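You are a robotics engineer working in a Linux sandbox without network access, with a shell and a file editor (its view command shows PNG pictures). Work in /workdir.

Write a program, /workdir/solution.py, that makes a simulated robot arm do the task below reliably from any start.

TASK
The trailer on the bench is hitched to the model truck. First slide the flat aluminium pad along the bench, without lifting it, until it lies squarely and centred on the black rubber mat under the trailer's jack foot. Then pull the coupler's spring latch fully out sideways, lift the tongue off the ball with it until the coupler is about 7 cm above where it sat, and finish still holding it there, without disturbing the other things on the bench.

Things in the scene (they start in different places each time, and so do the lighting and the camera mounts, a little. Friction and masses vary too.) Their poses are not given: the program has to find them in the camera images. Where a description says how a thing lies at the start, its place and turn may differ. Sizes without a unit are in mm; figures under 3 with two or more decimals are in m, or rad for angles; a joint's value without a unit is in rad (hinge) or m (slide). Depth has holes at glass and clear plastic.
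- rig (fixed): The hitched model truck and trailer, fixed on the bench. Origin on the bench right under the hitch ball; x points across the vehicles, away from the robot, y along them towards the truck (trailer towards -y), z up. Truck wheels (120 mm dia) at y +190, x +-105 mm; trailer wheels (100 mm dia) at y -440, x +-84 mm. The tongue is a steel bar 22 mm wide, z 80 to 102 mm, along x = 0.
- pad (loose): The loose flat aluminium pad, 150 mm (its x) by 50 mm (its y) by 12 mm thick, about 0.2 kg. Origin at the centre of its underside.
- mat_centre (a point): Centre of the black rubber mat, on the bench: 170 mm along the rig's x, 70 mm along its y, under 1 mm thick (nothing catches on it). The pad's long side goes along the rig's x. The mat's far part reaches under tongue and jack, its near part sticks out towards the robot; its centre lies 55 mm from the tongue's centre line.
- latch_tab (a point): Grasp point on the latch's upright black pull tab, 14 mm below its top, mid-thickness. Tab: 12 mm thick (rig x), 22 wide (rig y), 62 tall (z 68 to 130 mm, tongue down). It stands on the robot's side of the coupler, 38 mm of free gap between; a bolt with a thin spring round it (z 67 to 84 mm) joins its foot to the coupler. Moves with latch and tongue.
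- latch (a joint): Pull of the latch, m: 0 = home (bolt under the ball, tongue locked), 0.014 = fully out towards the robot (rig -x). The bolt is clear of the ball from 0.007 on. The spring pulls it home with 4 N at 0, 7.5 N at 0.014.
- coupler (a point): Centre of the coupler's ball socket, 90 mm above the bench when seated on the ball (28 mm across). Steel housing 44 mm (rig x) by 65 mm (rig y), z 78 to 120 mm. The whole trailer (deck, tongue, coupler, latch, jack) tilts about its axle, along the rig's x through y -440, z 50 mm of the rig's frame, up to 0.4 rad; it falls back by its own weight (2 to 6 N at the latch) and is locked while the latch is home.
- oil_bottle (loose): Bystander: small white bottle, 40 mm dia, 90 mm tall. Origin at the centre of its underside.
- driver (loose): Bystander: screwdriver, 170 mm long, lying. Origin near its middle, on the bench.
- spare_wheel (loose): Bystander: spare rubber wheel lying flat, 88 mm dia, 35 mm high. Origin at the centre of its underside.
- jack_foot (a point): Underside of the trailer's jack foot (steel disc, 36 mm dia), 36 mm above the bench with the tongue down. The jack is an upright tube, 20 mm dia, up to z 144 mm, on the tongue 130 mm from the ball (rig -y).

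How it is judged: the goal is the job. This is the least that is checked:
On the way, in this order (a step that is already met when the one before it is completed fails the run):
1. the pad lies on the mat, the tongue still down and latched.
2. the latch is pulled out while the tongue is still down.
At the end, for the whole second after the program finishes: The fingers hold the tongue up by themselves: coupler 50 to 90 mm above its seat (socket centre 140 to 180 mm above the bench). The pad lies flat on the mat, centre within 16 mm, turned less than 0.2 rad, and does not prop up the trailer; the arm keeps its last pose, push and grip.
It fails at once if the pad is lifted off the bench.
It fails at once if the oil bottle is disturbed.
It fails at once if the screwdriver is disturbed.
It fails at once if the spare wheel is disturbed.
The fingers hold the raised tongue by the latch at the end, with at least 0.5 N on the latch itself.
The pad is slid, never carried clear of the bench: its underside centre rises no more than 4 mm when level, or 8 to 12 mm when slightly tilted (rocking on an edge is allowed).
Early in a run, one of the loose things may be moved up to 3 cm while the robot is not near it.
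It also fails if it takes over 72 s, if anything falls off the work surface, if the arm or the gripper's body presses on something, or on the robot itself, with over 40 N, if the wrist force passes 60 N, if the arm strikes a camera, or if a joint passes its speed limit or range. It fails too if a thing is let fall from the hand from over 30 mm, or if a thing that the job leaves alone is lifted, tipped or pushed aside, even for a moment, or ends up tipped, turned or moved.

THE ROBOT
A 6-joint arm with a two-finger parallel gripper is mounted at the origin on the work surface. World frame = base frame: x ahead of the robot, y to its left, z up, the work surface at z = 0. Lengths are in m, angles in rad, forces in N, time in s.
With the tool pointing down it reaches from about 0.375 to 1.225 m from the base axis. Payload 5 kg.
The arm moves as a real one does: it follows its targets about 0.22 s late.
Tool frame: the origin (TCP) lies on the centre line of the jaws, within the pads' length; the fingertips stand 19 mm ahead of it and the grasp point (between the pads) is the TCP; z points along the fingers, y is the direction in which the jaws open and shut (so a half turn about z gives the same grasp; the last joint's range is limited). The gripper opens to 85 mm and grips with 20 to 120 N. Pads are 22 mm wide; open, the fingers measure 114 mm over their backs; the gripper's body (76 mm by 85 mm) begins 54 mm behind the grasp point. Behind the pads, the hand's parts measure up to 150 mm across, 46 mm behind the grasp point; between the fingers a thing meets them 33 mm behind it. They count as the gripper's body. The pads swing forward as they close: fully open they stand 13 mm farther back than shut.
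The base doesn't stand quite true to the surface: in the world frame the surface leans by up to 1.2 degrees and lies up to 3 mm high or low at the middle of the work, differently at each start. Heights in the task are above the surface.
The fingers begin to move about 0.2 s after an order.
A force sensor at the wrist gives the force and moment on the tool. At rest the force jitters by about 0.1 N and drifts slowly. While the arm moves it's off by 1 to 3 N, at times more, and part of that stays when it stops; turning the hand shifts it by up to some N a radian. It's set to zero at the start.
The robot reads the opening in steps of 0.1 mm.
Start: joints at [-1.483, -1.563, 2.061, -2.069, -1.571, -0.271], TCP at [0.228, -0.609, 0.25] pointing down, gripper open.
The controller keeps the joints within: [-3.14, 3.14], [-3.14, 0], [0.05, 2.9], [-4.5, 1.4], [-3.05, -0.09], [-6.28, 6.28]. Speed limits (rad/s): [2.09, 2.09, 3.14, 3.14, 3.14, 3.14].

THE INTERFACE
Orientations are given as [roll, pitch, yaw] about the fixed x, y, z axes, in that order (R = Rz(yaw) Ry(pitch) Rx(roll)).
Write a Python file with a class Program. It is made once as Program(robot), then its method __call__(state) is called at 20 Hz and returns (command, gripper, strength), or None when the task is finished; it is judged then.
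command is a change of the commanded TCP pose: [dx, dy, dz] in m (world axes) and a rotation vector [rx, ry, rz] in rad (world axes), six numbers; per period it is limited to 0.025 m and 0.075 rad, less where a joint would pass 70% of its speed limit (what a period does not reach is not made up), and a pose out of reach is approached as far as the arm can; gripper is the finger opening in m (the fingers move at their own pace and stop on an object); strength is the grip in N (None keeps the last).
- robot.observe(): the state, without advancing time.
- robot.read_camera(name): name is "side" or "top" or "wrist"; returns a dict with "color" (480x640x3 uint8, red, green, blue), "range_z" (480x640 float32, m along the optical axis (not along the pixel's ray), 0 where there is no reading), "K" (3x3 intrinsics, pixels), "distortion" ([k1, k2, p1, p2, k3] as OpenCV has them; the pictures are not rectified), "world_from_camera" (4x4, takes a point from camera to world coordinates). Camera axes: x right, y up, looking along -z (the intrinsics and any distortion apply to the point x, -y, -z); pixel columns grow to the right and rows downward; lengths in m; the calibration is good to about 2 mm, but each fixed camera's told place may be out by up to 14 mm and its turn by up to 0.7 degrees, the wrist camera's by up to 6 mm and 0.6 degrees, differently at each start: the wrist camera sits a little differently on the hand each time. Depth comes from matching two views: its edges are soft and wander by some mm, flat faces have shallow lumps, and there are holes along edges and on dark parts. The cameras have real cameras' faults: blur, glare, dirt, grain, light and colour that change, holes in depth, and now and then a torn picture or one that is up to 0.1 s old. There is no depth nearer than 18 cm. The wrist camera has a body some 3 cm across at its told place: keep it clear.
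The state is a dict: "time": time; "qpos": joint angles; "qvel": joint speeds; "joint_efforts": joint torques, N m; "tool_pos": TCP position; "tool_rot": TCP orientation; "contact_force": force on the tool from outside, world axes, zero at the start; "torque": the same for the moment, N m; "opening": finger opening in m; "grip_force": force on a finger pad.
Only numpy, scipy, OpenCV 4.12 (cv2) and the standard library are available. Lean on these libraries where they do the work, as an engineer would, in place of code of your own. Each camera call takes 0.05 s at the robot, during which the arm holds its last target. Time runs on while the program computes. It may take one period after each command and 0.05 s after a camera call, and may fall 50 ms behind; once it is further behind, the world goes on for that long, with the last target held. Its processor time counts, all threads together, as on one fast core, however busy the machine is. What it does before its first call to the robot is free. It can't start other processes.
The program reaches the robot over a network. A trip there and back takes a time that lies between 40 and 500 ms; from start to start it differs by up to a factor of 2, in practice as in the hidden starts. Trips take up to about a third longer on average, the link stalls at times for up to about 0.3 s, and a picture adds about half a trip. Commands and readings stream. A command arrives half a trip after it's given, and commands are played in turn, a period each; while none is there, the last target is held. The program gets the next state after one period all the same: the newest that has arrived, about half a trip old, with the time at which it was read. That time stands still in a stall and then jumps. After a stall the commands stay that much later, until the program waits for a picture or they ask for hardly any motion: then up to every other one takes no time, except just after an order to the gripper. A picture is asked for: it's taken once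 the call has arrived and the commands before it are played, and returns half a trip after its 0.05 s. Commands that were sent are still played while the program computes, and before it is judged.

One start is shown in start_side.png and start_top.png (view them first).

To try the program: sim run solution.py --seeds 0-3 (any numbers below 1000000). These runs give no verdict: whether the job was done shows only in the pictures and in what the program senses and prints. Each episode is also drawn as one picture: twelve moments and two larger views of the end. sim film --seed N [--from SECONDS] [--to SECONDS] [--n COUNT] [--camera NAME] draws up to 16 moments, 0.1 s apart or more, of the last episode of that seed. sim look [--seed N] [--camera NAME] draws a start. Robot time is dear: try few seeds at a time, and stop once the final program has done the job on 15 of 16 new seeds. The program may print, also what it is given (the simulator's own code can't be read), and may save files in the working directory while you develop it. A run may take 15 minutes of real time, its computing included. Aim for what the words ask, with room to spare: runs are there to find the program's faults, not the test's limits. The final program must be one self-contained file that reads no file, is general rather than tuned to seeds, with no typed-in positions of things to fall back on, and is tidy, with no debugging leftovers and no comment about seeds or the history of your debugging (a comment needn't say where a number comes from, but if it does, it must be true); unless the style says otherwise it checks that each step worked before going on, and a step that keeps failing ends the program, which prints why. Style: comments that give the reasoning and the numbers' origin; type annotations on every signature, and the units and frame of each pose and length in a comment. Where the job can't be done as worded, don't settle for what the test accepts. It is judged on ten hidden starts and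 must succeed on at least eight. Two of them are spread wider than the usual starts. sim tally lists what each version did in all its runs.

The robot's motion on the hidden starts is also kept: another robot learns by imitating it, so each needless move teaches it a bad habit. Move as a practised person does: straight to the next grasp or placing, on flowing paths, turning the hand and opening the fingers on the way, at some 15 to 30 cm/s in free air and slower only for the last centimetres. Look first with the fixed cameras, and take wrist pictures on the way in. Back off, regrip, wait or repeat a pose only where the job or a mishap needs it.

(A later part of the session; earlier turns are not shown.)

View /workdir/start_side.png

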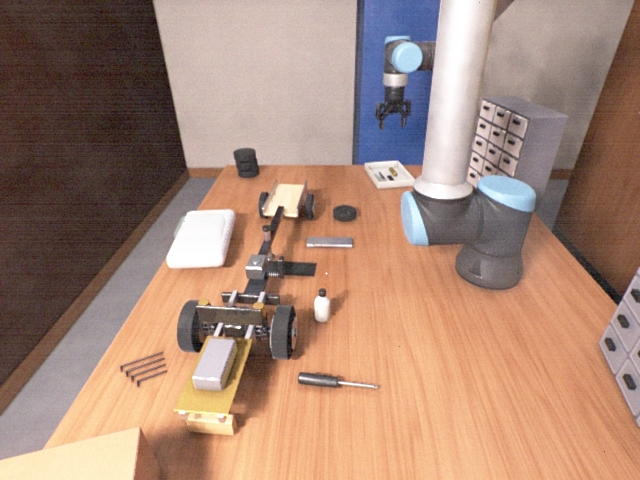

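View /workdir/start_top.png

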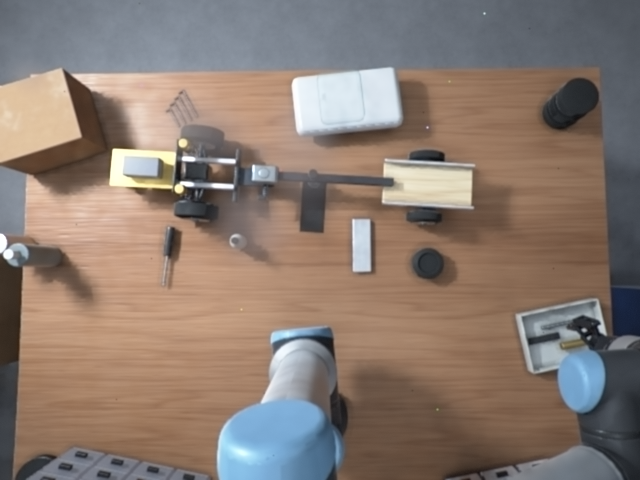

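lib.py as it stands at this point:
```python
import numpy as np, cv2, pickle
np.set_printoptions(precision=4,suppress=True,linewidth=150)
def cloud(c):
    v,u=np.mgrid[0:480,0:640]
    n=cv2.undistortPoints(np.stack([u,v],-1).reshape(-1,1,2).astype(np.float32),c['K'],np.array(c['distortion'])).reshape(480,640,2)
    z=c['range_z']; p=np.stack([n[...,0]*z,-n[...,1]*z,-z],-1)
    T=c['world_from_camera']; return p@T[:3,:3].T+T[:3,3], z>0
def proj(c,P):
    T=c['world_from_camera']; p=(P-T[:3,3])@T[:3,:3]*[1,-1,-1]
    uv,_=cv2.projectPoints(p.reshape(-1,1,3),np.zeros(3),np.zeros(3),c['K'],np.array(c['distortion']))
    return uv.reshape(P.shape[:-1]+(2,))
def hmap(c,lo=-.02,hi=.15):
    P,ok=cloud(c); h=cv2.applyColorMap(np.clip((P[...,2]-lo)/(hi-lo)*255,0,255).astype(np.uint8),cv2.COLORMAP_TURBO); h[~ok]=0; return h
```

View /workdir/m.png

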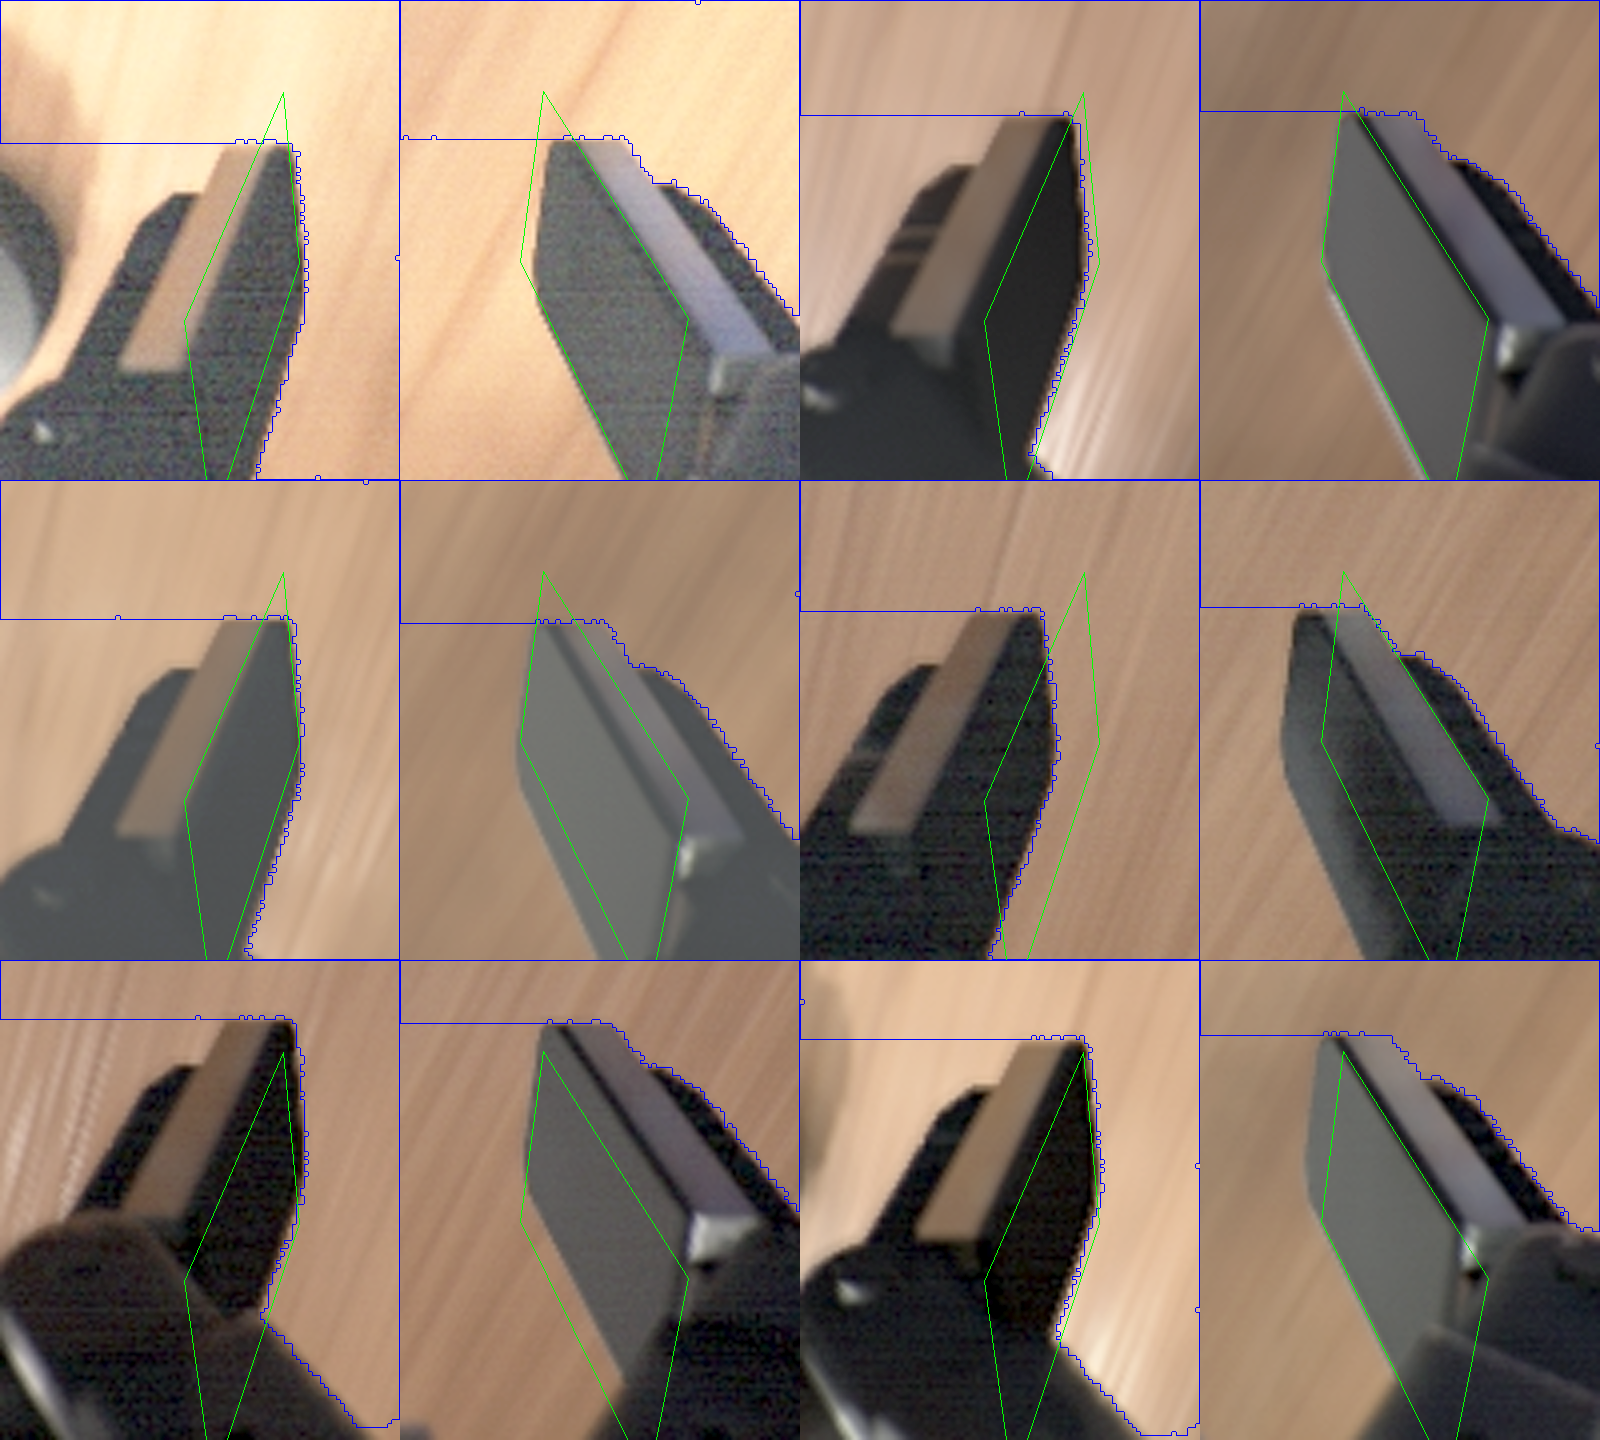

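```bash
cd /workdir; cat > part1.py <<'E'
"""Slide the pad onto the mat, then unlatch the trailer's coupler and hold its tongue up.

Plan
  1. At rest: the top camera finds rig and pad roughly; a wrist picture shows the fingers.
  2. On the way in, a second wrist picture calibrates that camera and finds pad and mat.
  3. Pinch the pad near the robot's end and slide it along the bench onto the mat.
  4. On the way to the latch, a third wrist picture checks the pad and finds the pull tab.
  5. Pinch the tab's narrow sides, pull it to its stop, and swing it up about the axle.

Conventions
  Lengths are in m, angles in rad, forces in N, times in s, unless a comment says otherwise.
  A Pose is a 4x4 matrix that takes points from a thing's frame to the world (base) frame.
  bench frame: z is the bench's normal and z = 0 its surface; x is close to the world's x.
  rig, mat, pad and tab frames: origin on the bench, z as the bench's, x away from the robot.
  camera frame: OpenCV's (x right, y down, z ahead).
"""
from __future__ import annotations

from dataclasses import dataclass, replace
from typing import Any, Callable, Generator, Sequence

import cv2
import numpy as np
from scipy.ndimage import gaussian_filter1d, map_coordinates
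from scipy.optimize import least_squares
from scipy.spatial.transform import Rotation

Array = np.ndarray
Pose = np.ndarray
Box = tuple[float, float, float, float]  # x, y of the centre, then x, y size; m, thing's frame

# ---- The things, from the task's description (m; rig frame unless noted) ----
PAD_LENGTH, PAD_WIDTH, PAD_TOP = 0.150, 0.050, 0.012
PAD_SHAPE: list[Box] = [(0.0, 0.0, PAD_LENGTH, PAD_WIDTH)]  # pad frame
MAT_X, MAT_Y = -0.055, -0.130  # under the jack, 55 mm off the tongue's centre line
MAT_SHAPE: list[Box] = [(0.0, 0.0, 0.170, 0.070)]  # mat frame
TAB_X = -0.066  # half the housing (22 mm) + gap (38 mm) + half the tab (6 mm)
TAB_WIDTH, TAB_TOP, TAB_GRASP_Z = 0.022, 0.130, 0.116
TAB_SHAPE: list[Box] = [(0.0, 0.0, 0.012, TAB_WIDTH)]  # tab frame
HOUSING_TOP = 0.120
HOUSING_SHAPE: list[Box] = [(0.0, 0.0, 0.044, 0.065)]
LATCH_TRAVEL = 0.014
AXLE_Y, AXLE_Z = -0.440, 0.050
SOCKET_Z, LIFT = 0.090, 0.070
# What shows of the rig about 100 mm up: housing, tongue and the crowns of the four wheels.
# The tongue's free length and the treads' widths are read off the top picture.
RIG_SLICE_Z = 0.100
RIG_SHAPE: list[Box] = HOUSING_SHAPE + [
    (0.0, -0.175, 0.022, 0.285),
    (-0.105, 0.190, 0.040, 0.100), (0.105, 0.190, 0.040, 0.100),
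    (-0.084, AXLE_Y, 0.028, 0.080), (0.084, AXLE_Y, 0.028, 0.080)]

# ---- The hand (m, tool frame) ----
FULL_OPENING = 0.085
FINGER_HALF_WIDTH = 0.011
OPEN_TIP_Z = 0.006  # fingertips: 19 mm ahead of the TCP when shut, 13 mm less when fully open


class StepFailed(Exception):
    """A step did not work, and there is nothing safe left to try."""


# ------------------------------------ Geometry ------------------------------------

def pose(xyz: Sequence[float] = (0, 0, 0), rotvec: Sequence[float] = (0, 0, 0)) -> Pose:
    """A pose from a shift (m) and a rotation vector (rad), both in the parent frame."""
    matrix = np.eye(4)
    matrix[:3, :3] = Rotation.from_rotvec(rotvec).as_matrix()
    matrix[:3, 3] = xyz
    return matrix


def planar(x: float, y: float, yaw: float = 0.0) -> Pose:
    """A shift (m) and turn (rad) within the parent frame's xy plane."""
    return pose((x, y, 0), (0, 0, yaw))


def relative(frame: Pose, thing: Pose) -> Pose:
    """The pose of `thing` as seen in `frame`."""
    return np.linalg.inv(frame) @ thing


def yaw_of(frame: Pose) -> float:
    """Heading of a frame's x axis in its parent frame, rad."""
    return float(np.arctan2(frame[1, 0], frame[0, 0]))


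def apply(frame: Pose, points: Array) -> Array:
    """Take points (n x 3, m) from `frame` to its parent frame."""
    return points @ frame[:3, :3].T + frame[:3, 3]


def turn_between(start: Pose, end: Pose) -> Array:
    """The rotation vector (rad, world axes) that turns `start` into `end`."""
    return Rotation.from_matrix(end[:3, :3] @ start[:3, :3].T).as_rotvec()


def bench_from_plane(plane: Array) -> Pose:
    """The bench frame of the world plane z = a x + b y + c; at 1.2 degrees, slope = angle."""
    return pose((0, 0, plane[2]), (plane[1], -plane[0], 0))


def onto(bench: Pose, thing: Pose) -> Pose:
    """The frame lying flat on `bench` right under `thing`, with the same heading."""
    local = relative(bench, thing)
    return bench @ planar(local[0, 3], local[1, 3], yaw_of(local))


# ----------------------------------- Perception -----------------------------------

@dataclass(frozen=True)
class Picture:
    """One camera picture, with the pose it was taken from."""
    color: Array  # RGB
    depth: Array  # m along the optical axis, 0 = no reading
    K: Array
    distortion: Array
    camera: Pose

    @staticmethod
    def of(reading: dict[str, Any]) -> Picture:
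        to_opencv = np.diag([1.0, -1.0, -1.0, 1.0])
        return Picture(reading["color"], reading["range_z"], np.array(reading["K"], float),
                       np.array(reading["distortion"], float),
                       np.array(reading["world_from_camera"]) @ to_opencv)

    def remounted(self, mount: Pose) -> Picture:
        """The same picture, its told pose corrected by `mount` (told camera frame)."""
        return replace(self, camera=self.camera @ mount)

    def pixels(self, points: Array) -> Array:
        """Column and row of world points (n x 3, m)."""
        local = apply(np.linalg.inv(self.camera), points)
        return cv2.projectPoints(local, np.zeros(3), np.zeros(3), self.K, self.distortion)[0][:, 0]

    def bench_points(self) -> tuple[Array, Array]:
        """A sample of points on the bench (m, camera frame) and their world plane (a, b, c)."""
        rows, cols = np.nonzero(self.depth[::12, ::12])
        grid = 12.0 * np.c_[cols, rows]
        if len(grid) < 200:
            raise StepFailed("the picture has hardly any depth")
        rays = cv2.undistortPoints(grid[:, None], self.K, self.distortion)[:, 0]
        local = np.c_[rays, np.ones(len(rays))] * self.depth[12 * rows, 12 * cols, None]
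        world = apply(self.camera, local)
        design = np.c_[world[:, :2], np.ones(len(world))]
        plane = np.zeros(3)
        # The first band holds the bench's lean and the camera's error; the last shuts out the pad.
        for band in (0.04, 0.02, 0.01, 0.005, 0.003, 0.003):
            inside = np.abs(world[:, 2] - design @ plane) < band
            if inside.sum() < 100:
                raise StepFailed("the bench is not in the picture")
            plane = np.linalg.lstsq(design[inside], world[inside, 2], rcond=None)[0]
        return local[inside], plane

    def slice(self, frame: Pose, z: float, xs: Array, ys: Array) -> tuple[Array, Array, Array]:
        """Look through a regular grid (xs, ys) at height z of `frame` (m).

        Returns for each cell, indexed [y, x]: the colour, the height above the bench of the
        surface seen through it (m, NaN without depth), and its row in the picture.
        """
        cell = xs[1] - xs[0]
        to_camera = relative(self.camera, frame)[:3] @ np.array(
            [[cell, 0, xs[0]], [0, cell, ys[0]], [0, 0, z], [0, 0, 1]])
        cols, rows = cv2.initUndistortRectifyMap(self.K, self.distortion, np.linalg.inv(to_camera),
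                                                 np.eye(3), (len(xs), len(ys)), cv2.CV_32FC1)
        depth = cv2.remap(self.depth, cols, rows, cv2.INTER_NEAREST)
        cell_depth = (to_camera[2, 0] * np.arange(len(xs))
                      + to_camera[2, 1] * np.arange(len(ys))[:, None] + to_camera[2, 2])
        eye = relative(frame, self.camera)[2, 3]
        height = np.where(depth > 0, eye + (z - eye) * depth / cell_depth, np.nan)
        return cv2.remap(self.color, cols, rows, cv2.INTER_LINEAR), height, rows


# Evidence for a thing on a grid (frame, xs, ys): +1 it is here, -1 it is not, 0 cannot tell.
Evidence = Callable[[Pose, Array, Array], Array]


def top_at(picture: Picture, z: float, band: float) -> Evidence:
    """Evidence for a top face z +- band (m) above the bench. Anything higher only hides it."""
    def evidence(frame: Pose, xs: Array, ys: Array) -> Array:
        height = picture.slice(frame, z, xs, ys)[1]
        return (np.abs(height - z) <= band).astype(float) - (height < z - band)
    return evidence


def black_rubber(picture: Picture) -> Evidence:
    """Evidence for the mat, which is too thin to show in depth."""
    def evidence(frame: Pose, xs: Array, ys: Array) -> Array:
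        color, height, _ = picture.slice(frame, 0.0, xs, ys)
        on_bench = np.abs(height) < 0.004  # this also shuts out the black fingers
        if on_bench.sum() < 100:
            return np.zeros(height.shape)
        # 2 R - B stays high for wood in shadow (still orange) and in glare (bright).
        woodiness = np.clip(2.0 * color[..., 0] - color[..., 2], 10, None)
        rubber, wood = np.percentile(woodiness[on_bench], [3, 75])
        return on_bench * np.where(woodiness < rubber + 0.3 * (wood - rubber), 1.0, -1.0)
    return evidence


@dataclass(frozen=True)
class Match:
    """Where a shape fits best, and the shares of its area that speak for and against."""
    frame: Pose
    support: float
    conflict: float


def match(evidence: Evidence, shape: list[Box], guess: Pose, reach: float, turn: float,
          cell: float) -> Match:
    """Fit a shape within +-reach (m) and +-turn (rad) of `guess`, on a grid of `cell` (m)."""
    corners = np.array([(abs(x) + dx / 2, abs(y) + dy / 2) for x, y, dx, dy in shape]).max(axis=0)
    radius = float(np.hypot(*corners))
    half = np.minimum(corners + corners[::-1] * turn, radius) / cell + 3  # cells, at any turn
    nx, ny, margin = int(half[0]), int(half[1]), int(reach / cell)
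    field = evidence(guess, cell * np.arange(-nx - margin, nx + margin + 1),
                     cell * np.arange(-ny - margin, ny + margin + 1)).astype(np.float32)
    gy, gx = (cell * np.mgrid[-ny:ny + 1, -nx:nx + 1]).astype(np.float32)
    steps = int(np.ceil(turn * radius / cell))  # one step moves the farthest corner one cell
    best_score, best = -np.inf, None
    for yaw in np.linspace(-turn, turn, 2 * steps + 1).tolist():
        cos, sin = float(np.cos(yaw)), float(np.sin(yaw))
        along, across = cos * gx + sin * gy, cos * gy - sin * gx
        inside = np.max([np.minimum(dx / 2 - np.abs(along - x), dy / 2 - np.abs(across - y))
                         for x, y, dx, dy in shape], axis=0)
        # Soft edges centre the shape on a blob that blur has made a little larger or smaller.
        template = np.clip(0.5 + inside / (4 * cell), 0, 1).astype(np.float32)
        _, score, _, (col, row) = cv2.minMaxLoc(cv2.matchTemplate(field, template, cv2.TM_CCORR))
        if score > best_score:
            best_score, best = score, (col, row, yaw, inside > 0)
    col, row, yaw, mask = best
    covered = field[row:row + mask.shape[0], col:col + mask.shape[1]][mask]
    return Match(guess @ planar((col - margin) * cell, (row - margin) * cell, yaw),
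                 float(np.mean(covered > 0)), float(np.mean(covered < 0)))


def locate(name: str, evidence: Evidence, shape: list[Box], guess: Pose, reach: float,
           turn: float, cell: float, support: float) -> Pose:
    """Match coarsely, then to `cell` (m). At least `support` of the shape must be seen."""
    coarse = 3 * cell
    rough = match(evidence, shape, guess, reach, turn, coarse)
    size = max(np.hypot(abs(x) + dx / 2, abs(y) + dy / 2) for x, y, dx, dy in shape)
    fine = match(evidence, shape, rough.frame, 2 * coarse, min(turn, 1.5 * coarse / size), cell)
    if fine.support < support or fine.conflict > 0.35 * fine.support:
        raise StepFailed(f"no clear view of the {name} ({fine.support:.0%} of its outline "
                         f"filled, {fine.conflict:.0%} contradicted)")
    return fine.frame


def survey(top: Picture) -> tuple[Pose, Pose]:
    """The rig's and the pad's frames from the top camera, good to some 25 mm."""
    bench = bench_from_plane(top.bench_points()[1])
    ahead = bench @ planar(0.70, 0.0)  # the search covers the arm's workspace ahead of the base
    rig = locate("rig", top_at(top, RIG_SLICE_Z, 0.03), RIG_SHAPE, ahead, 0.40, 0.6, 0.003, 0.5)
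    pad = locate("pad", top_at(top, PAD_TOP, 0.006), PAD_SHAPE, rig @ planar(MAT_X, MAT_Y),
                 0.35, np.pi / 2, 0.002, 0.5)
    return rig, pad


@dataclass(frozen=True)
class FingerView:
    """The open fingers' tips, as modelled and as the wrist camera really sees them."""
    picture: Picture
    corners: Array  # m, world: left, right tip corner on the camera's side of the pads
    middles: Array  # m, world: left, right middle of the tips' inner edges
    slants: Array  # columns per row along those edges in the picture
    corner_rows: Array  # measured rows of `corners`
    edge_pixels: Array  # one measured (column, row) on each inner edge

    def misfit(self, mount: Pose) -> Array:
        """Pixels between model and measurement if the camera's mount is corrected by `mount`."""
        seen = self.picture.remounted(mount).pixels(np.r_[self.corners, self.middles])
        off = seen[2:] - self.edge_pixels
        return np.r_[seen[:2, 1] - self.corner_rows, off[:, 0] - self.slants * off[:, 1]]


def find_fingers(wrist: Picture, tool: Pose, opening: float) -> FingerView:
    """Measure the fully open fingertips in a wrist picture taken at rest at `tool`."""
    corners, middles = (apply(tool, np.array([[x, side * opening / 2, OPEN_TIP_Z]
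                                              for side in (-1, 1)]))
                        for x in (FINGER_HALF_WIDTH, 0.0))
    told, told_middles = wrist.pixels(corners), wrist.pixels(middles)
    slants = (told_middles[:, 0] - told[:, 0]) / (told_middles[:, 1] - told[:, 1])
    slack = 24  # pixels: 6 mm and 0.6 degrees at the tips' 15 cm make 17
    blind = (wrist.depth == 0).astype(float)
    red = wrist.color[..., 0].astype(float)

    def step_along(image: Array, finger: int, row: float, shifts: Array) -> Array:
        """The image's mean left-to-right gradient on the inner edge, for each column shift."""
        down = np.arange(5.0, 28.0)[:, None]  # the edge is some 35 rows long, its ends rounded
        cols = told[finger, 0] + slants[finger] * down + shifts
        profile = map_coordinates(image, [np.broadcast_to(row + down, cols.shape), cols], order=1)
        return gaussian_filter1d(profile.mean(axis=0), 1 / (shifts[1] - shifts[0]), order=1)

    # The fingers are too near for depth, and each casts a stereo shadow to its left whose
    # upper border is the tip's row, whatever the light. The hole reaches one pixel beyond.
    rows = []
    for col, row in np.round(told).astype(int):
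        band = blind[row - slack:row + slack, col - 50:col - 20].mean(axis=1)
        border = int(np.argmax(np.cumsum(0.5 - band))) + 1
        rows.append(row - slack + border + 0.5)
    # That hole also ends at the left finger's inner edge; colour then gives both edges finely.
    wide = np.arange(-slack, slack, 0.5)
    near = wide[np.argmin(step_along(blind, 0, rows[0], wide))] + np.arange(-9, 9, 0.1)
    edges = []
    for finger, brighter in ((0, 1), (1, -1)):  # the bench between the fingers is the brighter
        shift = near[np.argmax(brighter * step_along(red, finger, rows[finger], near))]
        edges.append((told[finger, 0] + shift, rows[finger]))
    return FingerView(wrist, corners, middles, slants, np.array(rows), np.array(edges))


def calibrate(fingers: FingerView, second: Picture) -> tuple[Pose, Pose]:
    """The wrist camera's mount correction (told camera frame) and the true bench frame.

    The told mount may be 6 mm out, half the pad's thickness. The fingers fix the camera's
    place; one bench seen under two headings of the hand tells its tilt from the bench's lean.
    """
    views = [(picture.camera, picture.bench_points()[0][::4])
             for picture in (fingers.picture, second)]

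    def residuals(unknown: Array) -> Array:
        """Each in units of its expected error."""
        mount, plane = pose(unknown[:3], unknown[3:6]), unknown[6:]
        world = np.concatenate([apply(camera @ mount, points) for camera, points in views])
        heights = world[:, 2] - world[:, :2] @ plane[:2] - plane[2]
        return np.r_[fingers.misfit(mount) / 0.5, heights / 0.002,
                     unknown[:3] / 0.004, unknown[3:6] / 0.006]

    unknown = least_squares(residuals, np.zeros(9), method="lm").x
    mount = pose(unknown[:3], unknown[3:6])
    if np.abs(unknown[:3]).max() > 0.010 or np.abs(fingers.misfit(mount)).max() > 2.0:
        raise StepFailed("the wrist camera's calibration is implausible")
    return mount, bench_from_plane(unknown[6:])
E
cat > off.py <<'E'
from lib import *
import glob,os,time
from part1 import *
fs=sorted(glob.glob('data/r_*'),key=os.path.getmtime)
D=[pickle.load(open(f,'rb')) for f in fs]
cv2.setNumThreads(1)
def tool(st): T=np.eye(4);T[:3,:3]=Rotation.from_euler('xyz',st['tool_rot']).as_matrix();T[:3,3]=st['tool_pos'];return T
def f(T): return '(%.1f %.1f %.3f)'%(T[0,3]*1e3,T[1,3]*1e3,yaw_of(T))
import part1
om=part1.match
def m(*a):
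    global last; last=om(*a); return last
part1.match=m
def L(*a):
    try: r=locate(*a)
    except StepFailed as e: r=last.frame
    return r,'%.2f/%.2f'%(last.support,last.conflict)
for d in D:
    t=time.time(); rig,pad=survey(Picture.of(d['top'])); t1=time.time()
    F=find_fingers(Picture.of(d['w0']),tool(d['w0']['st']),d['w0']['st']['opening']); t2=time.time()
    mount,bench=calibrate(F,Picture.of(d['w1'])); t3=time.time()
    print('rig',f(rig),'pad',f(pad),f(relative(rig,pad)),last.support,last.conflict,'t',t1-t,t2-t1,t3-t2)
    print(' mount',mount[:3,3]*1e3,Rotation.from_matrix(mount[:3,:3]).as_rotvec(degrees=True),F.misfit(mount),'bench',bench[:3,2],(bench@[.55,0,0,1])[2])
    rig=onto(bench,rig);pad=onto(bench,pad)
    for n in ('w1','w2','w3','w4','w5'):
        p=Picture.of(d[n]).remounted(mount); t=time.time()
        a,qa=L('pad',top_at(p,PAD_TOP,.004),PAD_SHAPE,pad,.06,.4,.001,.5)
        b,qb=L('mat',black_rubber(p),MAT_SHAPE,rig@planar(MAT_X,MAT_Y),.04,.02,.001,.15)
        k=p.bench_points()[1]; s=''
        if n in('w4','w5'):
            r2=b@planar(-MAT_X,-MAT_Y)
            c,qc=L('tab',top_at(p,TAB_TOP,.003),TAB_SHAPE,r2@planar(TAB_X,0),.012,0,.0005,.5)
            e,qe=L('h',top_at(p,HOUSING_TOP,.005),HOUSING_SHAPE,r2,.012,0,.0005,.5)
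            s='tab',f(relative(r2,c)),qc,'hous',f(relative(r2,e)),qe
        print('  ',n,'pad',f(a),qa,'mat',f(b),qb,'dz %.1f'%(1e3*(k@[*p.camera[:2,3],1]-(bench@[*p.camera[:2,3],0,1])[2])),*s,'%.2f'%(time.time()-t))
E
python3 off.py; python3 -c "
from lib import *
import glob
d=pickle.load(open(glob.glob('data/r_*')[0],'rb'))
for st,p,R,o in d['log'][48:100]: print(round(st['time'],2),(st['tool_pos']-p)*1e3,np.abs(st['qvel']).max().round(3),st['contact_force'])"
```

```text
rig (613.0 80.7 -0.094) pad (425.3 -126.2 0.108) (-167.5 -223.6 0.202) 0.9174214171550347 0.04581779435269046 t 0.27504682540893555 0.010940313339233398 0.0128936767578125
 mount [-1.7801 -5.7025 -0.6333] [0.108  0.3917 0.1267] [-0.0026 -0.0397 -0.0313  0.0159] bench [-0.0009 -0.0106  0.9999] 0.0014549569112356946
   w1 pad (414.7 -130.3 0.108) 0.98/0.00 mat (541.0 -44.0 -0.094) 0.05/0.00 dz -0.0 0.05
   w2 pad (414.7 -130.3 0.108) 0.91/0.00 mat (576.5 -50.3 -0.094) 0.00/0.00 dz 0.2 0.04
   w3 pad (415.5 -128.2 0.108) 0.89/0.00 mat (545.9 -45.4 -0.054) 0.50/0.38 dz 0.1 0.04
   w4 pad (415.5 -128.2 0.108) 0.78/0.00 mat (539.8 -45.9 -0.074) 0.84/0.05 dz -0.1 tab (-59.0 10.5 -0.000) 0.00/0.00 hous (-5.5 2.0 -0.000) 0.03/0.00 0.04
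   w5 pad (414.4 -127.3 0.108) 0.94/0.00 mat (545.8 -46.3 -0.094) 0.53/0.34 dz -0.1 tab (-78.5 -0.5 0.000) 0.92/0.02 hous (-13.5 4.0 0.000) 0.87/0.02 0.04
rig (618.9 108.0 0.006) pad (436.9 -163.8 -0.242) (-183.5 -270.8 -0.247) 0.8662759722962173 0.08470964304741609 t 0.18295049667358398 0.002888917922973633 0.011441230773925781
 mount [ 0.5086 -2.2937  1.0187] [0.1179 0.1737 0.1534] [-0.0546  0.0443  0.0145 -0.0056] bench [-0.0212 -0.005   0.9998] -0.0018204058720814025
   w1 pad (433.1 -154.6 -0.278) 0.99/0.00 mat (569.7 -16.3 -0.014) 0.52/0.03 dz -0.0 0.04
   w2 pad (432.2 -154.4 -0.264) 0.97/0.00 mat (567.7 -16.2 -0.014) 0.39/0.01 dz 0.1 0.04
   w3 pad (432.4 -153.5 -0.267) 0.97/0.00 mat (573.7 -12.1 0.016) 0.25/0.49 dz -0.0 0.04
   w4 pad (432.7 -152.4 -0.278) 0.99/0.00 mat (573.8 -15.1 0.006) 0.53/0.31 dz 0.0 tab (-70.5 3.0 -0.000) 0.00/0.00 hous (-12.0 6.0 -0.000) 0.00/0.00 0.04
   w5 pad (432.0 -151.3 -0.278) 0.95/0.00 mat (570.8 -14.1 0.006) 0.55/0.26 dz 0.0 tab (-75.0 -1.5 -0.000) 0.90/0.02 hous (-10.0 2.5 -0.000) 0.79/0.01 0.04
rig (676.0 80.7 -0.071) pad (487.4 -147.2 -0.445) (-172.0 -240.7 -0.374) 0.8496 0.1104 t 0.1899547576904297 0.0043964385986328125 0.014393329620361328
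 mount [ 0.7327 -6.6265 -3.6173] [-0.0187 -0.2625 -0.257 ] [ 0.0766 -0.1328 -0.0627  0.0619] bench [-0.0046 -0.0133  0.9999] -0.0008573495677736062
   w1 pad (472.8 -150.0 -0.422) 0.98/0.01 mat (608.6 -49.7 -0.071) 0.28/0.33 dz 0.0 0.04
   w2 pad (472.8 -150.0 -0.431) 0.97/0.00 mat (604.6 -49.4 -0.071) 0.40/0.04 dz 0.0 0.05
   w3 pad (472.8 -150.0 -0.433) 0.97/0.00 mat (608.8 -47.6 -0.051) 0.35/0.53 dz 0.0 0.04
   w4 pad (472.3 -148.7 -0.433) 0.98/0.01 mat (602.7 -49.3 -0.071) 0.78/0.11 dz -0.0 tab (-71.0 1.5 -0.000) 0.02/0.00 hous (-5.5 1.5 -0.000) 0.04/0.00 0.04
   w5 pad (471.4 -148.2 -0.431) 0.96/0.00 mat (608.7 -49.6 -0.071) 0.75/0.11 dz -0.0 tab (-77.0 0.0 -0.000) 0.87/0.02 hous (-12.0 3.5 -0.000) 0.87/0.02 0.04
rig (684.4 87.3 0.065) pad (523.2 -191.5 0.013) (-179.0 -267.7 -0.052) 0.9104954714970698 0.05221097496004262 t 0.1848161220550537 0.004021883010864258 0.011972427368164062
 mount [ 5.107  -4.4037 -1.2748] [0.1419 0.0385 0.1482] [-0.1845  0.1404 -0.0175  0.0493] bench [0.0158 0.0021 0.9999] -0.0019369584643367504
   w1 pad (529.7 -213.4 -0.012) 0.98/0.01 mat (651.5 -66.2 0.065) 0.07/0.00 dz -0.0 0.04
   w2 pad (529.7 -213.4 -0.000) 0.97/0.00 mat (650.5 -66.3 0.065) 0.05/0.00 dz -0.1 0.04
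   w3 pad (529.7 -211.4 -0.012) 0.98/0.01 mat (650.3 -64.2 0.085) 0.59/0.32 dz -0.0 0.04
   w4 pad (529.7 -211.4 -0.012) 0.99/0.01 mat (650.6 -67.3 0.045) 0.65/0.17 dz 0.0 tab (-69.5 -7.5 0.000) 0.03/0.00 hous (-9.5 4.5 0.000) 0.01/0.00 0.04
   w5 pad (528.6 -209.4 0.002) 0.57/0.01 mat (649.5 -66.3 0.045) 0.71/0.11 dz 0.1 tab (-73.5 0.5 0.000) 0.96/0.01 hous (-8.5 5.5 0.000) 0.87/0.02 0.05
rig (634.3 195.1 -0.047) pad (437.2 -68.6 -0.399) (-184.4 -272.9 -0.351) 0.8843899840170485 0.06446457112413426 t 0.16733169555664062 0.002660512924194336 0.009948015213012695
 mount [-0.4895  2.462  -2.7047] [ 0.0106 -0.036  -0.2632] [ 0.1569 -0.1568 -0.0335  0.0396] bench [-0.0009 -0.0161  0.9999] -0.0007990001246387432
   w1 pad (434.0 -68.5 -0.399) 0.99/0.01 mat (582.1 66.3 -0.067) 0.14/0.31 dz 0.1 0.04
   w2 pad (434.0 -68.5 -0.399) 0.96/0.00 mat (582.1 66.3 -0.047) 0.08/0.22 dz 0.0 0.03
   w3 pad (433.5 -67.2 -0.399) 0.98/0.00 mat (582.4 70.5 -0.007) 0.19/0.48 dz -0.0 0.03
   w4 pad (433.5 -67.2 -0.399) 0.99/0.00 mat (579.1 66.4 -0.087) 0.31/0.47 dz 0.1 tab (-81.0 -15.0 -0.000) 0.00/0.00 hous (-15.0 -15.0 -0.000) 0.00/0.00 0.04
   w5 pad (433.0 -65.9 -0.399) 0.90/0.00 mat (582.3 68.3 -0.067) 0.32/0.42 dz 0.2 tab (-81.0 -1.0 -0.000) 0.92/0.03 hous (-15.0 4.5 -0.000) 0.77/0.01 0.04
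rig (609.9 63.0 -0.076) pad (417.2 -195.8 -0.353) (-172.5 -272.7 -0.276) 0.8689397975492807 0.10921683537559936 t 0.16422629356384277 0.003660917282104492 0.012297630310058594
 mount [ 0.9209  0.5423 -5.3758] [0.1445 0.0492 0.1665] [-0.113   0.103  -0.0635  0.0722] bench [0.011  0.0038 0.9999] 0.00032424622010479836
   w1 pad (424.1 -200.3 -0.328) 0.98/0.01 mat (557.1 -66.3 -0.076) 0.49/0.02 dz -0.0 0.05
   w2 pad (423.8 -201.4 -0.328) 0.88/0.00 mat (557.1 -66.3 -0.076) 0.33/0.00 dz 0.2 0.05
   w3 pad (424.1 -200.3 -0.328) 0.99/0.00 mat (557.1 -65.3 -0.056) 0.74/0.04 dz 0.1 0.05
   w4 pad (424.1 -200.3 -0.339) 0.99/0.01 mat (556.1 -66.2 -0.076) 0.76/0.06 dz -0.2 tab (-81.0 -15.0 -0.000) 0.00/0.00 hous (-15.0 -8.0 -0.000) 0.00/0.00 0.05
   w5 pad (424.8 -198.5 -0.330) 0.86/0.01 mat (557.1 -65.3 -0.076) 0.79/0.05 dz -0.2 tab (-72.5 -1.0 -0.000) 0.97/0.01 hous (-7.0 2.5 -0.000) 0.77/0.01 0.06
3.11 [-30.6936 -66.3373  12.5398] 1.46 [-2.0184  0.4835 -0.1211]
3.16 [-29.2857 -63.3137  11.9615] 1.42 [-2.0482 -1.4069  1.043 ]
3.22 [-27.0427 -58.4849  11.0576] 1.367 [-2.7194 -2.1791 -0.6721]
3.27 [-25.5131 -55.1168  10.408 ] 1.317 [-3.3412 -0.706  -0.8795]
3.33 [-23.1748 -50.1137   9.474 ] 1.252 [-2.1669 -1.44    0.0107]
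3.37 [-22.1217 -47.7536   8.9776] 1.201 [-3.3192 -1.2896  0.4717]
3.42 [-20.269  -43.7971   8.2497] 1.137 [-2.9558  0.19    0.7284]
3.48 [-17.7913 -38.4509   7.2403] 1.057 [-4.1257  0.3367 -0.4449]
3.52 [-16.3405 -35.2665   6.6607] 0.992 [-1.4823  1.8195  0.9666]
3.58 [-13.757  -29.7205   5.6262] 0.9 [-1.8461  0.7354  0.6989]
3.62 [-12.0421 -25.9858   4.905 ] 0.83 [-3.962  -0.9475  0.2005]
3.67 [ -9.7619 -21.0405   3.9625] 0.746 [-3.0926 -1.356   0.7041]
3.72 [ -7.5509 -16.3086   3.0854] 0.652 [-2.8518 -0.6061  0.7431]
3.77 [ -5.6519 -12.2195   2.3421] 0.558 [-3.9508  1.4415 -0.1499]
3.82 [-4.0515 -8.7759  1.6957] 0.46 [-2.9884  0.9261  0.7783]
3.87 [-2.761  -5.981   1.1547] 0.356 [-2.9675  0.3339  0.8899]
3.91 [-1.9816 -4.2158  0.7823] 0.273 [-2.8448  1.1865  0.739 ]
3.97 [-1.1759 -2.4923  0.4636] 0.172 [-2.81    0.6719 -0.0319]
4.02 [-0.7521 -1.5383  0.2895] 0.112 [-2.8768  0.541  -0.5966]
4.06 [-0.5261 -1.0372  0.1816] 0.075 [-2.3031  0.1737 -0.4775]
4.12 [-0.2928 -0.6111  0.1354] 0.045 [-3.1191 -0.0938  0.1834]
4.17 [-0.186  -0.3672  0.0796] 0.03 [-3.5657  0.1003 -0.1114]
4.22 [-0.1368 -0.2208  0.9116] 0.018 [-2.8054  0.3019 -0.0369]
4.46 [-0.0175 -0.0434  3.3598] 0.003 [-3.1115  0.0686  0.2903]
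4.51 [-0.0067 -0.0357  7.1075] 0.001 [-2.9571  0.212   0.1537]
4.56 [-0.0049 -0.0287 11.9109] 0.002 [-2.9789  0.0687  0.1964]
4.61 [-0.004  -0.0087 17.465 ] 0.006 [-2.9223 -0.1345  0.4392]
4.67 [ 0.0269 -0.0555 23.242 ] 0.036 [-2.6907  0.1852  0.8601]
4.72 [ 0.0862 -0.0668 28.6497] 0.079 [-2.5204 -0.2583  1.301 ]
4.76 [ 0.1053 -0.0903 33.4913] 0.119 [-2.5105  0.255   0.8564]
4.81 [ 0.1694 -0.1527 37.0361] 0.172 [-2.2593  1.0827  0.0714]
4.86 [ 0.1806 -0.1496 39.016 ] 0.217 [-2.1744  0.2257 -0.1601]
4.91 [ 0.2305 -0.1945 39.4438] 0.26 [-3.1097 -0.4162 -0.1044]
4.97 [ 0.2079 -0.1686 37.1529] 0.299 [-4.096  -0.3369  0.1885]
5.01 [ 0.1681 -0.1541 34.9093] 0.316 [-3.0587 -0.7388 -1.1596]
5.06 [ 0.2141 -0.1772 30.0391] 0.326 [-3.3361  0.0052 -0.4815]
5.11 [ 0.1855 -0.1656 24.2308] 0.319 [-2.6502 -1.1509 -1.5079]
5.16 [ 0.155  -0.1354 18.706 ] 0.3 [-3.6407 -0.3972 -0.3166]
5.21 [ 0.1831 -0.1724 13.7518] 0.266 [-2.8966 -0.4909 -1.5351]
5.26 [ 0.0503 -0.088   9.4471] 0.215 [-2.3858  0.5239  0.0528]
5.31 [-0.0131 -0.0243  6.162 ] 0.157 [-3.2402  0.8583 -1.7812]
5.37 [-0.0919  0.0236  3.5465] 0.101 [-3.273   0.6637 -0.8903]
5.41 [-0.0667  0.0156  2.4509] 0.072 [-3.5196  1.001  -0.25  ]
5.47 [-0.0714  0.0291  1.3746] 0.04 [-3.0987  0.25   -0.0935]
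5.51 [-0.0466 -0.0032  0.9254] 0.03 [-3.6486  0.1974  0.0777]
5.56 [-0.0238 -0.0158  0.5665] 0.018 [-3.3932  0.5075  0.2123]
5.62 [-0.5753 -0.4317  0.3051] 0.009 [-3.1679  0.1858  0.2514]
5.83 [-2.0781 -1.7016  0.061 ] 0.002 [-3.0352  0.2487  0.3143]
5.88 [-4.5497 -3.6568  0.0589] 0.002 [-3.0867  0.3351  0.2421]
5.93 [-7.8193 -6.3108  0.0455] 0.002 [-3.0645  0.1986  0.1884]
5.98 [-11.8474  -9.5193   0.0136] 0.003 [-3.1939  0.206   0.2788]
6.04 [-16.2938 -13.1359   0.024 ] 0.018 [-3.2306  0.4033  0.3037]
```

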